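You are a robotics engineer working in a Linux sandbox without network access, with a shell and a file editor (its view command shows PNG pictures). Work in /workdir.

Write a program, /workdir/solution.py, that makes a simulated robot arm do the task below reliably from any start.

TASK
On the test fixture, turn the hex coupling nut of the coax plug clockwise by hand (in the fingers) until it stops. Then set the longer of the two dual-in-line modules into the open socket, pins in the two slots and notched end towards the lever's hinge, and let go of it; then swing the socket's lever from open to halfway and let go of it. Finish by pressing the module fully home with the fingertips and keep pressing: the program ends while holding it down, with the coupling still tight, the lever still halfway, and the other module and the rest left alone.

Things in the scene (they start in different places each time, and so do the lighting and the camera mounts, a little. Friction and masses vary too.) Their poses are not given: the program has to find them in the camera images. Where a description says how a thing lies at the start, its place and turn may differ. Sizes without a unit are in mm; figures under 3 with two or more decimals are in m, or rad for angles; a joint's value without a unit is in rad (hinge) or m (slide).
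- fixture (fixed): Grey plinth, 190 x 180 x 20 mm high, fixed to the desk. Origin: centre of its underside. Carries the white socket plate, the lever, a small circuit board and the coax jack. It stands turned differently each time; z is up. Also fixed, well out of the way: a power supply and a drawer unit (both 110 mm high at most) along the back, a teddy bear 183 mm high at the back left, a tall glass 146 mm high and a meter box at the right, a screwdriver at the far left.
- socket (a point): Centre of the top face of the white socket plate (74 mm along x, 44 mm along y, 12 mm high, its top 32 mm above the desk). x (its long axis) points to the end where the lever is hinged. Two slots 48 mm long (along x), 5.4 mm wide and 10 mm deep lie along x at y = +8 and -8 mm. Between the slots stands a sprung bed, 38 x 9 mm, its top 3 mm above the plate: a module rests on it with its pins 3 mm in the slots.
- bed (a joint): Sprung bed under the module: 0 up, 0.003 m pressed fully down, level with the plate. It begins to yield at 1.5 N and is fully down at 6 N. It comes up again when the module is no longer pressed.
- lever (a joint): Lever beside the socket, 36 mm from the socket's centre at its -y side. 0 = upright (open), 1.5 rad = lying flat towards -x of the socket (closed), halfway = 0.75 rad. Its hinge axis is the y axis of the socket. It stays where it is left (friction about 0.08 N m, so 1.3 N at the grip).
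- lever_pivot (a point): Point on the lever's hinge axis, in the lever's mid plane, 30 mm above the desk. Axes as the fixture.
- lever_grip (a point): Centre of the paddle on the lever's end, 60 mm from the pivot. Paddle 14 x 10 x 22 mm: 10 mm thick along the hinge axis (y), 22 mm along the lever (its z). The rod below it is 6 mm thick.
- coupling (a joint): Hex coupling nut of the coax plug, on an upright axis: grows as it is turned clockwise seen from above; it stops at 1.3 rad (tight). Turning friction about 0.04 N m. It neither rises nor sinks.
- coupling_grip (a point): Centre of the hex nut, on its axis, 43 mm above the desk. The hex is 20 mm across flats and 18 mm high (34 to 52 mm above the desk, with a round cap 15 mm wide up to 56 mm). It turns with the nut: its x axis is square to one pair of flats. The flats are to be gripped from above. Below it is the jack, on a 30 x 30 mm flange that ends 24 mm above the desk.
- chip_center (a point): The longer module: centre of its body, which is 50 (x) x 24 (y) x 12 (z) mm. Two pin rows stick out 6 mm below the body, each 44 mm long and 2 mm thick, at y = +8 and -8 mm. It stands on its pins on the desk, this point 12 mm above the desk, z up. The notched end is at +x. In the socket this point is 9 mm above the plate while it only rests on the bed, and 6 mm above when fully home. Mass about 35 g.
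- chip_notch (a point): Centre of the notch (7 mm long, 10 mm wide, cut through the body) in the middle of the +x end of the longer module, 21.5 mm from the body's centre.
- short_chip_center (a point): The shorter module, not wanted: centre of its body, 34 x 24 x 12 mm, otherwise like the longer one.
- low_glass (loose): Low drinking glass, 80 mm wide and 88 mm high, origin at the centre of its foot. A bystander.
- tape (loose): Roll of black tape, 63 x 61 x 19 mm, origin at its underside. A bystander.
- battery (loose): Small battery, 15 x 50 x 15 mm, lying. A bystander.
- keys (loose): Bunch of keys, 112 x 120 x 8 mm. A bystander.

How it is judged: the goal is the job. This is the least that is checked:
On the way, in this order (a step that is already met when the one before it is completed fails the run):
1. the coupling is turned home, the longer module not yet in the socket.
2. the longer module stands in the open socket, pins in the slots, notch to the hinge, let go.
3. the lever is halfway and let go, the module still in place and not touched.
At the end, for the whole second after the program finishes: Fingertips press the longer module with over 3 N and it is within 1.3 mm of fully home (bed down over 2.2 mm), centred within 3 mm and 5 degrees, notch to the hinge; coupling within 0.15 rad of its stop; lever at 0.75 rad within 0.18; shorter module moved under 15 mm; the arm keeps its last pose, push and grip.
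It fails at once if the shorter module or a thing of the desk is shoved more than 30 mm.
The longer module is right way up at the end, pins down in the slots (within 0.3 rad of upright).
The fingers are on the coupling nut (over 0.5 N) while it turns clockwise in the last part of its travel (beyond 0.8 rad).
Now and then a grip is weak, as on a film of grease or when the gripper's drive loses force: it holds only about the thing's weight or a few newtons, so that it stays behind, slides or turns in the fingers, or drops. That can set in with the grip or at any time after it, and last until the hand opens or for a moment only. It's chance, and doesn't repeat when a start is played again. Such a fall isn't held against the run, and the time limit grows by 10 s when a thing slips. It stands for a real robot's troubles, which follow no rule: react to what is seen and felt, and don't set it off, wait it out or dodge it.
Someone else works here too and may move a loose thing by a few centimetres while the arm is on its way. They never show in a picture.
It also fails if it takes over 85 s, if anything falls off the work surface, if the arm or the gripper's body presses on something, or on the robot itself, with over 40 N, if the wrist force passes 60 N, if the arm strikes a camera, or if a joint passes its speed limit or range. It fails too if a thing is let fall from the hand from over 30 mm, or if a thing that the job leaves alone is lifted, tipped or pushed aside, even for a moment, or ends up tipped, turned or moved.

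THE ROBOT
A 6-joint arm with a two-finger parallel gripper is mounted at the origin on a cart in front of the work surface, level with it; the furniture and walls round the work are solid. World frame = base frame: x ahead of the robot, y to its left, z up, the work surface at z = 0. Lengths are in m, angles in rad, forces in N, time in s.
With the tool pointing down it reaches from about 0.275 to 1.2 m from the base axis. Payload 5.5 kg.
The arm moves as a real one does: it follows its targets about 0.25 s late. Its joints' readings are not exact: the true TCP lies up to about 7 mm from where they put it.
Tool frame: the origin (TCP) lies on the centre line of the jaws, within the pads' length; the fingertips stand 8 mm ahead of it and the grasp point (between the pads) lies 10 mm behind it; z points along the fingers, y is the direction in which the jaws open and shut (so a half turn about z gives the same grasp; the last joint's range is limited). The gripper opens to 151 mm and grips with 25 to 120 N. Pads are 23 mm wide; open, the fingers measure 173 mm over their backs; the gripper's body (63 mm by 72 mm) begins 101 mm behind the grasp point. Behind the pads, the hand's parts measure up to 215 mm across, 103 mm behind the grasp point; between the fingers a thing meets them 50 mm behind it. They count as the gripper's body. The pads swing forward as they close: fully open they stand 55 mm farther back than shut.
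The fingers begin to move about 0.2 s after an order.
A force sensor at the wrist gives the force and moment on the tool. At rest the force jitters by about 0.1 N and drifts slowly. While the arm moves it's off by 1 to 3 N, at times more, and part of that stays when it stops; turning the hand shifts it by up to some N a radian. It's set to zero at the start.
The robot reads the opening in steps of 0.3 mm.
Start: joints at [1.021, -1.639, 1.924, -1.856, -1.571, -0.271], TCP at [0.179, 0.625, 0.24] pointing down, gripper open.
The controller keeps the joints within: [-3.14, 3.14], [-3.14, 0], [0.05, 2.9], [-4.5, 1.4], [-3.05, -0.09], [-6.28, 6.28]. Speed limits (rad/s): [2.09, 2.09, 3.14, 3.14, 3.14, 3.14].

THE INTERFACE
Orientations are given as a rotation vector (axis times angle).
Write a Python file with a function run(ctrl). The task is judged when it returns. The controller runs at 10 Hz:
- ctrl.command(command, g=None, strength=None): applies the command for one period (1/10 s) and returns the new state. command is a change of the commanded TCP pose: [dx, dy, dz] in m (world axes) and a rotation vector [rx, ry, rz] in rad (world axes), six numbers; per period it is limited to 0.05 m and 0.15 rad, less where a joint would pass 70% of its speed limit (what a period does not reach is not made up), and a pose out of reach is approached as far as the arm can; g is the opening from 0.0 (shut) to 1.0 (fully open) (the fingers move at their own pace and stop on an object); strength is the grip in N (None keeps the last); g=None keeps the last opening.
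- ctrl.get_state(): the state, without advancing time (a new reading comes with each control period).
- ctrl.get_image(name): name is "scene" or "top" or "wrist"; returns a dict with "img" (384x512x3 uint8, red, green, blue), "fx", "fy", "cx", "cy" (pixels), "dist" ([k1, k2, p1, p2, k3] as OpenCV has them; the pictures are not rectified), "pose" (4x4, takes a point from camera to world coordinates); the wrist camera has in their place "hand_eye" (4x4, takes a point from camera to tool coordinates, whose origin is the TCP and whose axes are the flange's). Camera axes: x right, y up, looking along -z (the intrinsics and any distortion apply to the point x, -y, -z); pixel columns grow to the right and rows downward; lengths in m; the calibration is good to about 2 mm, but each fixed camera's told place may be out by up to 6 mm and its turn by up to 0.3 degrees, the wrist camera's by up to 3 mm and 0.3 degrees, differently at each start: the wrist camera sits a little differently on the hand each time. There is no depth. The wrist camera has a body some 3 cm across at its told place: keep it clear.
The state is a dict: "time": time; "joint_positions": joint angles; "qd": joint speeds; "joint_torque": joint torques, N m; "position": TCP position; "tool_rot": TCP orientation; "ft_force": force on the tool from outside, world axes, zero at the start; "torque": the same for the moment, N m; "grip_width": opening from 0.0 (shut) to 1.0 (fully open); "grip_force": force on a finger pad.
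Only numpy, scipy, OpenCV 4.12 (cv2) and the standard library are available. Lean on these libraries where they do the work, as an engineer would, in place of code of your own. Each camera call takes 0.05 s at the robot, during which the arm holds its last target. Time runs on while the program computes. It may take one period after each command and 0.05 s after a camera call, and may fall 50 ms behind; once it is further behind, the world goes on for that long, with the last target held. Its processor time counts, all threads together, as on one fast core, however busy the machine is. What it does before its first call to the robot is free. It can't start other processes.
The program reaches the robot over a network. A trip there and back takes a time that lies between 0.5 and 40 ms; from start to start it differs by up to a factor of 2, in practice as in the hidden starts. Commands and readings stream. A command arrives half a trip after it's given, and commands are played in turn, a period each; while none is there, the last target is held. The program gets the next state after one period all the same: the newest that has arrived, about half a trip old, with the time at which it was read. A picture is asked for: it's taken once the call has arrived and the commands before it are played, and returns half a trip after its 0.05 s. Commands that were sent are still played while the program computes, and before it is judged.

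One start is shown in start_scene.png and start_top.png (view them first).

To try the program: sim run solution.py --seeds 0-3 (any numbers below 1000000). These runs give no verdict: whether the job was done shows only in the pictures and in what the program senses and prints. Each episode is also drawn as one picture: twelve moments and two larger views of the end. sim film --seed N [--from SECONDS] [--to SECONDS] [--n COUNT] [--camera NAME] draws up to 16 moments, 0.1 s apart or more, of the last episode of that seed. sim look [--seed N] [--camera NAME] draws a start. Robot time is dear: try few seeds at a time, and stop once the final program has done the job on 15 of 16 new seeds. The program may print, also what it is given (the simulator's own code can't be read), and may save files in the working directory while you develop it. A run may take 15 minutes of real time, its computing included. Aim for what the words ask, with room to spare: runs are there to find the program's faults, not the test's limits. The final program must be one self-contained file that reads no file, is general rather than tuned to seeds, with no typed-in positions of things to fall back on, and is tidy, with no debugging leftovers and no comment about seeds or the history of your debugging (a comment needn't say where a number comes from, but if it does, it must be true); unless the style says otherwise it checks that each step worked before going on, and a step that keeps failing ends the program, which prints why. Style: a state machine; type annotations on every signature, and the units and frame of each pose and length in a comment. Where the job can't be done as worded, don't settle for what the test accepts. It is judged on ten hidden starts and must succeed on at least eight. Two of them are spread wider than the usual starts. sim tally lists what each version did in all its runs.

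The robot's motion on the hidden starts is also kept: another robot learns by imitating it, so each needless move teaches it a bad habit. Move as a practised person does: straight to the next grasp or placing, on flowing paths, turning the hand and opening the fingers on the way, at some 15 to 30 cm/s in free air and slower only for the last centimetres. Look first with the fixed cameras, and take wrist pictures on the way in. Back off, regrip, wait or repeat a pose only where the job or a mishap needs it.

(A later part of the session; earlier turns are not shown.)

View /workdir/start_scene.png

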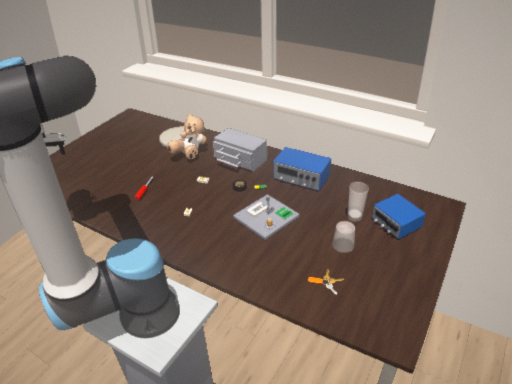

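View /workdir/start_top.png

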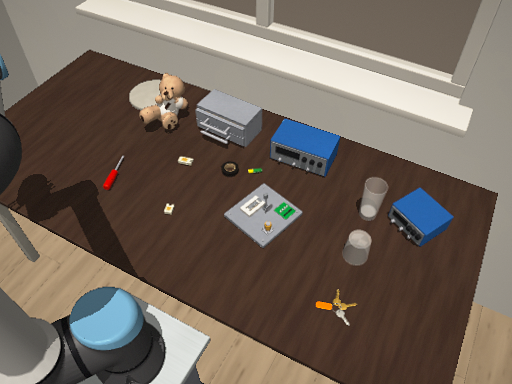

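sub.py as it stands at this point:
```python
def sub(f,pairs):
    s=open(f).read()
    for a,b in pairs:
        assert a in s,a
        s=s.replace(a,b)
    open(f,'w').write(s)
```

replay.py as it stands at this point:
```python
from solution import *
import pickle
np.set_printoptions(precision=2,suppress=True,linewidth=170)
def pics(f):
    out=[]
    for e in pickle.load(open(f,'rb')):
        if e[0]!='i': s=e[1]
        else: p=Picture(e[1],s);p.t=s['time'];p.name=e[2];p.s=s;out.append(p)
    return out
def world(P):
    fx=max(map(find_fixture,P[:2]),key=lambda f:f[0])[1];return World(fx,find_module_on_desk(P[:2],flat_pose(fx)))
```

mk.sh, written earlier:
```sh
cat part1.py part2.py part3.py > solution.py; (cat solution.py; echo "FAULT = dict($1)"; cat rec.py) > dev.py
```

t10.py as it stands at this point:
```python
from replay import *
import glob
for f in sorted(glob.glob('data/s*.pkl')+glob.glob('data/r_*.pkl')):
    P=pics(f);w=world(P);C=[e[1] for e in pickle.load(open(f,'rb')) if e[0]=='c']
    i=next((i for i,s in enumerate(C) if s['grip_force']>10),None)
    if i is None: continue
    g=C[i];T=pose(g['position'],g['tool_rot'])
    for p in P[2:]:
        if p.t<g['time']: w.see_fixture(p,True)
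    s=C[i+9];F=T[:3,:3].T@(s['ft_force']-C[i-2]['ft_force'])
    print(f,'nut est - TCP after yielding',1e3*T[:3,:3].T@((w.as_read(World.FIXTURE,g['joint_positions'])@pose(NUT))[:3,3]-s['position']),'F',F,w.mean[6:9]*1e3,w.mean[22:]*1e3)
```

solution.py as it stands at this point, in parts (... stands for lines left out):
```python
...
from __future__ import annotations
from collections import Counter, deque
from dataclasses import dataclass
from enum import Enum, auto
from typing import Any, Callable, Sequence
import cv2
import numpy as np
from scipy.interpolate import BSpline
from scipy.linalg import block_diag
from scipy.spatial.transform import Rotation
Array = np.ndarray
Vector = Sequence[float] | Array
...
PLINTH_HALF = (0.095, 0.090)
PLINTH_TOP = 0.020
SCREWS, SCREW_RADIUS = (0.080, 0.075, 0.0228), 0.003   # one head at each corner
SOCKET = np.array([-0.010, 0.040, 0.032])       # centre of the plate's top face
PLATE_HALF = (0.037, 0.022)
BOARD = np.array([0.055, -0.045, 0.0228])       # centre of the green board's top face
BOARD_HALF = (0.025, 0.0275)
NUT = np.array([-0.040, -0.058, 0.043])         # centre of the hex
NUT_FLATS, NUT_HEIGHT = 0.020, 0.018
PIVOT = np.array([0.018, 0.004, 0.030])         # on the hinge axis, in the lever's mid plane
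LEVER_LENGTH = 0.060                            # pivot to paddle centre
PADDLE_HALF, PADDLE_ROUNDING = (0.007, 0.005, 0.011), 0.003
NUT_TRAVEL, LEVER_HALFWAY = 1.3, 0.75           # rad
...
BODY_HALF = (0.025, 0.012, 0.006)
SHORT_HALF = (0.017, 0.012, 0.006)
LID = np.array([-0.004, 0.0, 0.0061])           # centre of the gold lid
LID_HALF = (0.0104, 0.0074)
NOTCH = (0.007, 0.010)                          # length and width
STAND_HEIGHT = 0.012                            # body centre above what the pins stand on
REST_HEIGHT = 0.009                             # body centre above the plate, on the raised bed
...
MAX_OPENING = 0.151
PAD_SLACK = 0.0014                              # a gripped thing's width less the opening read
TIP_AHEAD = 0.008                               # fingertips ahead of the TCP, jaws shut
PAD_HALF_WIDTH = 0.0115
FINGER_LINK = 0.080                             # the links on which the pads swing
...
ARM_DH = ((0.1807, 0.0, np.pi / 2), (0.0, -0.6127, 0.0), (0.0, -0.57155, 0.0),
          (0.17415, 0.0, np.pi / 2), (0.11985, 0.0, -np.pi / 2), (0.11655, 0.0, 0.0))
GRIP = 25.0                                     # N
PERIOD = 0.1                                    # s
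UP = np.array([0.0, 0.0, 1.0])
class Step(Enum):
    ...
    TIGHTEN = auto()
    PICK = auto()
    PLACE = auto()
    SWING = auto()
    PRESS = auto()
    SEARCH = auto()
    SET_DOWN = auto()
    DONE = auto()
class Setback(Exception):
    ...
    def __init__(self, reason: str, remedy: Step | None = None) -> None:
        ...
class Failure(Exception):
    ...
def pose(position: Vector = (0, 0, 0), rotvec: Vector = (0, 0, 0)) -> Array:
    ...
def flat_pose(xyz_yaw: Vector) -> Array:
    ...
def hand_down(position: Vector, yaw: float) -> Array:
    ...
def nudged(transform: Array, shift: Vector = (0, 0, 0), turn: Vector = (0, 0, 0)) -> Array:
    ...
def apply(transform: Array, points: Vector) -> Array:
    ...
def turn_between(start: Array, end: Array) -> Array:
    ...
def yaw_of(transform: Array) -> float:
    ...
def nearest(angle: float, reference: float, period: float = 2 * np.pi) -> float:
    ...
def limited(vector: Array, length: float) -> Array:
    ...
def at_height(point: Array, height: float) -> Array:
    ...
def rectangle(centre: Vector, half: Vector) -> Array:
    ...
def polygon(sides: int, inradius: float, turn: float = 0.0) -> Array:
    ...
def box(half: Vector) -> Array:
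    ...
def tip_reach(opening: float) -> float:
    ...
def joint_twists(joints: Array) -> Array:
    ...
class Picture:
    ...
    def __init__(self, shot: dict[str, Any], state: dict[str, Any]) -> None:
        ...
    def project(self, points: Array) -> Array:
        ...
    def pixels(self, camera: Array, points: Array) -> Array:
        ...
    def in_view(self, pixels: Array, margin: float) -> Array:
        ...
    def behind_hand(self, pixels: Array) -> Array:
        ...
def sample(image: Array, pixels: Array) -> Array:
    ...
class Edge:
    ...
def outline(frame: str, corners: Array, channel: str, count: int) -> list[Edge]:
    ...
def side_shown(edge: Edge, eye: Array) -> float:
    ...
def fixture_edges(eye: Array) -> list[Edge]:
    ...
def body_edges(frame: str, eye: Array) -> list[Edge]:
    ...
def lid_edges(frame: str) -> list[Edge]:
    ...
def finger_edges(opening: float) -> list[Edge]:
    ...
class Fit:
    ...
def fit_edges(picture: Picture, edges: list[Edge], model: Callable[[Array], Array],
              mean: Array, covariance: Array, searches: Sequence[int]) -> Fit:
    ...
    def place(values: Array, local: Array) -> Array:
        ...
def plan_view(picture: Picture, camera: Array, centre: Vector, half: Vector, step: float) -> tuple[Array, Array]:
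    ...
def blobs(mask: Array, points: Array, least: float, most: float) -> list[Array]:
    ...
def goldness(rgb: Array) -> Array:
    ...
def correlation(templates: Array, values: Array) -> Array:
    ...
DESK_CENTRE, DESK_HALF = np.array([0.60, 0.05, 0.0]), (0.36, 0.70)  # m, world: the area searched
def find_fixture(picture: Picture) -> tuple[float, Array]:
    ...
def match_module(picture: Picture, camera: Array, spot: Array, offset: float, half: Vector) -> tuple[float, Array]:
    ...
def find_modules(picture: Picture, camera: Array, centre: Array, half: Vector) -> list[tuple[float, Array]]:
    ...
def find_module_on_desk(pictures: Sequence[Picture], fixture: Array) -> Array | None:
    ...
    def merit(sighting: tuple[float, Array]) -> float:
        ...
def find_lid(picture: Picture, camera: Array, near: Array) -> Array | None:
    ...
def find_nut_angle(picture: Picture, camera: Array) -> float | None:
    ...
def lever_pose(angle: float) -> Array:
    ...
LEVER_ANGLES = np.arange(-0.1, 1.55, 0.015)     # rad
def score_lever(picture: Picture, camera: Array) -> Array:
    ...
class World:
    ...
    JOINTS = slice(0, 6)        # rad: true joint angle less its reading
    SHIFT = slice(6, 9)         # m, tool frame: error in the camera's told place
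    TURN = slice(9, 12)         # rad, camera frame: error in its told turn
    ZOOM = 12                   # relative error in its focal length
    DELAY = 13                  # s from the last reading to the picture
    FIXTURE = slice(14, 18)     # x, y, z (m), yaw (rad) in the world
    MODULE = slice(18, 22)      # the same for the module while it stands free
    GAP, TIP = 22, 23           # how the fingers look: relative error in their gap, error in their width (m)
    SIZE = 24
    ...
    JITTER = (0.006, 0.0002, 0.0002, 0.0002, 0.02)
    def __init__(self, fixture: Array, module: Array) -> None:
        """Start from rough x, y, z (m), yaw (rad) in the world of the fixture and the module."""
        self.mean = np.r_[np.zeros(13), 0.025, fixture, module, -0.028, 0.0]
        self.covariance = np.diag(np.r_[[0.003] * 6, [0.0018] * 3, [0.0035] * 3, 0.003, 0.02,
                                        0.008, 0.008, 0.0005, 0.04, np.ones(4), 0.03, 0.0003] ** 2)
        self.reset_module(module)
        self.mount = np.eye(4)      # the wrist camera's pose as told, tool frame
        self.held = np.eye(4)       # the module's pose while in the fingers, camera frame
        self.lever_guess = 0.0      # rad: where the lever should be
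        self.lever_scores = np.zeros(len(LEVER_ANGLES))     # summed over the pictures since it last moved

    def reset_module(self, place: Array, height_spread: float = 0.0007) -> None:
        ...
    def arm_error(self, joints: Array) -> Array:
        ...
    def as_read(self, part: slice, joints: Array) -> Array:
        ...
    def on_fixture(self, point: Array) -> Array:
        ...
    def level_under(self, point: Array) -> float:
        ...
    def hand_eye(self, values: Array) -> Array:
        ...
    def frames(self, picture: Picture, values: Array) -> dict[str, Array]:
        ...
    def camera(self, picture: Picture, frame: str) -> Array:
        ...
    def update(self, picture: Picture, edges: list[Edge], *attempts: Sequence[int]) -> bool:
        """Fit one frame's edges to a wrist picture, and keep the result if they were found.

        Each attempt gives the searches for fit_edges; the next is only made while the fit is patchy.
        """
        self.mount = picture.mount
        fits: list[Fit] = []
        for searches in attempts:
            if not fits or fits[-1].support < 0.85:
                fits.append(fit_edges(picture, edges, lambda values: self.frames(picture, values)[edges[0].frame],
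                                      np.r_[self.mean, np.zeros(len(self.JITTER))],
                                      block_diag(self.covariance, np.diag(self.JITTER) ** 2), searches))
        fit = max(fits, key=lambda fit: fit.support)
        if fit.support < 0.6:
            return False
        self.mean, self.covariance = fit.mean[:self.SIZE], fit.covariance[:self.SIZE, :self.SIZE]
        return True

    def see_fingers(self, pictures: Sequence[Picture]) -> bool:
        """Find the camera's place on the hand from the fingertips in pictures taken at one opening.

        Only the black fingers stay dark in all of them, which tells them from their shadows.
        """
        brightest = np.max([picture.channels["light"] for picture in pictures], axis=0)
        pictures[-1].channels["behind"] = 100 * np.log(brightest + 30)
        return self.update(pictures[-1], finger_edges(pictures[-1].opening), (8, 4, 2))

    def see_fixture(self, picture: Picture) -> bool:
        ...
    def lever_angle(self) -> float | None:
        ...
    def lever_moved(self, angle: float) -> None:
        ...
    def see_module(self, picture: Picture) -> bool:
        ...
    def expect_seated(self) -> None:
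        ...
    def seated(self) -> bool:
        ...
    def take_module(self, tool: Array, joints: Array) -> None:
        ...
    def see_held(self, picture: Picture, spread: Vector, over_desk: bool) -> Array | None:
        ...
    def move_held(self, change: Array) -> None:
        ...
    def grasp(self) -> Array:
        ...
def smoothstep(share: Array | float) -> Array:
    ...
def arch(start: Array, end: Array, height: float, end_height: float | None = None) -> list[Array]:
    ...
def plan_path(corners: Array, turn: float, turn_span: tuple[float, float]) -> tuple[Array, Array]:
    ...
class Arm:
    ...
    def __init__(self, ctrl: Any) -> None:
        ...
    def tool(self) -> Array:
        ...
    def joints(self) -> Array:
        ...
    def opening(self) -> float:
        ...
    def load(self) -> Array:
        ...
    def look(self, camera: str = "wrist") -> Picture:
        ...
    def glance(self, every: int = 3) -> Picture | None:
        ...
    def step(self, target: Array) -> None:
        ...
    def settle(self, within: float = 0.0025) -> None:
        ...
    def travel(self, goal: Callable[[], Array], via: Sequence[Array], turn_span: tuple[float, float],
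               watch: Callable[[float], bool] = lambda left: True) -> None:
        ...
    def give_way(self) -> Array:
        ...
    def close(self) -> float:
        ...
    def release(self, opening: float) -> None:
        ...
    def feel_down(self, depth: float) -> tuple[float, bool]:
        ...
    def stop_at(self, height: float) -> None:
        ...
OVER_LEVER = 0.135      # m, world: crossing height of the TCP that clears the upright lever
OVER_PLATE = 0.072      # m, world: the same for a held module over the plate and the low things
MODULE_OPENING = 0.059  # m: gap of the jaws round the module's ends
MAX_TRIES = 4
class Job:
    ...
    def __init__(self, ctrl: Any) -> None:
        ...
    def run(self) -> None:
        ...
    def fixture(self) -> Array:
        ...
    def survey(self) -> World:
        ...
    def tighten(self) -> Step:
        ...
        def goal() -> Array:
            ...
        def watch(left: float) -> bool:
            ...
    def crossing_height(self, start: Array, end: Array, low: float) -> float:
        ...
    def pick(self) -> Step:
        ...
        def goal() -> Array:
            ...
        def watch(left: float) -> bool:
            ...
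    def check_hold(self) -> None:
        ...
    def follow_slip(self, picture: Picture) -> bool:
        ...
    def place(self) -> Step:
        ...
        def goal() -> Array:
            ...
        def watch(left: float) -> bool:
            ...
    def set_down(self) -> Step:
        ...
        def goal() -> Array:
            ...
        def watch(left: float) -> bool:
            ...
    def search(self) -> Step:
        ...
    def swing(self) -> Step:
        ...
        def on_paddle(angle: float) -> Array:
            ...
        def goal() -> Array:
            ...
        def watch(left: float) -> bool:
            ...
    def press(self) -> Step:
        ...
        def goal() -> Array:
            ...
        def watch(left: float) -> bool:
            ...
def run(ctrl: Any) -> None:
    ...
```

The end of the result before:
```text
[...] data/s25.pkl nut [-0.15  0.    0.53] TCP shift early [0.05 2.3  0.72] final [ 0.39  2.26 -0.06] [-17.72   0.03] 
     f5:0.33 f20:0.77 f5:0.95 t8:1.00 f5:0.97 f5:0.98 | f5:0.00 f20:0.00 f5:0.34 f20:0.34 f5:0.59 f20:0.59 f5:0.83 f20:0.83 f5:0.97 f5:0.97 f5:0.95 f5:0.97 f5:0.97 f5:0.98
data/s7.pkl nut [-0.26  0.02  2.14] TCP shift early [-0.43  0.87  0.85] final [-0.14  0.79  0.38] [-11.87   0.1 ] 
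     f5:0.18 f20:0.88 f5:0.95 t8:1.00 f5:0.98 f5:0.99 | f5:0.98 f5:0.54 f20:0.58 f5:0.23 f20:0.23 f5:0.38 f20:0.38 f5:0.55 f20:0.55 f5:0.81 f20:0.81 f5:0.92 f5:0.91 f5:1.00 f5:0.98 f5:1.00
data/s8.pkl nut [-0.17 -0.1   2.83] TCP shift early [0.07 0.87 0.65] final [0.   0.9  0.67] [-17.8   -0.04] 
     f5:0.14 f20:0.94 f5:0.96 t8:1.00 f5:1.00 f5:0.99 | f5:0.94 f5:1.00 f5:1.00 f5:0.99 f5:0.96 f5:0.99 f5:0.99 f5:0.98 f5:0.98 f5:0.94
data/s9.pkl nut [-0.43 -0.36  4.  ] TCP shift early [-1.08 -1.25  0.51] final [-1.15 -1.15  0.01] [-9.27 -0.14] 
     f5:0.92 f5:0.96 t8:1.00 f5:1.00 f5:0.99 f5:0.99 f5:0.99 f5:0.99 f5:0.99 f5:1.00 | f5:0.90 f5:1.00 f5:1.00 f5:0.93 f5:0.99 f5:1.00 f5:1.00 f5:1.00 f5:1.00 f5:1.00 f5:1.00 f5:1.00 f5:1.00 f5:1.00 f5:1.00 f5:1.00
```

```bash
cd /workdir; python3 - <<'E'
from sub import sub
s=open('part3.py').read()
a=s.index("        fits: list[Fit] = []");b=s.index("        if fit.support < 0.6:")
s=s[:a]+'''        fit = None
        for searches in attempts:
            if fit is None or fit.support < 0.85:
                new = fit_edges(picture, edges, lambda values: self.frames(picture, values)[edges[0].frame],
                                np.r_[self.mean, np.zeros(len(self.JITTER))],
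                                block_diag(self.covariance, np.diag(self.JITTER) ** 2), searches)
                fit = new if fit is None or new.support > fit.support + 0.1 else fit
'''+s[b:]
s=s.replace("module, -0.028, 0.0]","module, -0.016, 0.0]").replace("(8, 4, 2))\n\n    def see_fixture","(9, 4, 2))\n\n    def see_fixture")
open('part3.py','w').write(s)
E
sh mk.sh; awk 'length>120' solution.py; cat > t16.py <<'E'
from replay import *
import glob
rng=np.random.default_rng(0)
for f in sorted(glob.glob('data/s*.pkl')):
    P=pics(f);m0=P[2].mount.copy();C=[e[1] for e in pickle.load(open(f,'rb')) if e[0]=='c']
    g=next((s for s in C if s['grip_force']>10),C[50]);T=pose(g['position'],g['tool_rot']);R=[];w0=world(P)
    import copy
    for k in range(9):
        w=copy.deepcopy(w0);Q=[];cal=False
        if k:
            d=rng.choice([-1,1],3)*.003;d[2]=rng.uniform(-.002,.002);m=pose(d)@H@pose(rotvec=rng.choice([-1,1],3)*.003)
            w.mean[14:16]+=rng.uniform(-.006,.006,2);w.mean[17]+=rng.uniform(-.04,.04)
        else: m=m0
        for p in P[2:]:
            if p.t<min(g['time'],5.2):
                p.mount=m;Q.append(p)
                if not cal and len(Q)>2: cal=w.see_fingers(Q)
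                w.see_fixture(p)
        if not k: H=w.hand_eye(w.mean)
        R.append(1e3*T[:3,:3].T@((w.as_read(World.FIXTURE,g['joint_positions'])@pose(NUT))[:3,3]-g['position'])+(0 if cal else 99))
    R=np.array(R);print(f,np.abs(R[1:]-R[0]).max(0))
E
python3 t16.py; sim run solution.py --seeds 1003
```

```text
data/s10.pkl [0.56 0.17 0.94]
data/s1003.pkl [0.48 0.24 1.11]
data/s11.pkl [0.76 0.39 1.74]
data/s12.pkl [0.55 0.16 1.47]
data/s13.pkl [0.86 0.25 2.1 ]
data/s25.pkl [ 1.44 18.69  2.28]
data/s7.pkl [0.53 0.12 0.96]
data/s8.pkl [0.78 0.2  1.95]
data/s9.pkl [0.34 0.13 0.52]
seed 1003: ran (28.23 s, 0.12 s of it while the program computed)
  peaks (forces smoothed over 0.04 s; joint_speed as a share of its limit): {'wrist_N': 18.31, 'joint_speed': 0.42}; upsets: ['chip was moved 34 mm at 9.9 s']
  printed:
      0.0 s  TIGHTEN
      7.8 s  PICK
     12.5 s  PLACE
    the module moved 0.6 mm and -0.15 rad in the fingers
    the module moved 0.3 mm and 0.08 rad in the fingers
     17.9 s  SWING
     22.9 s  PRESS
    holding the module home with 13 N; lever at 0.76 rad
seed 1003 drawn, picture: /workdir/pics/film_27_1003.png
1 run
```

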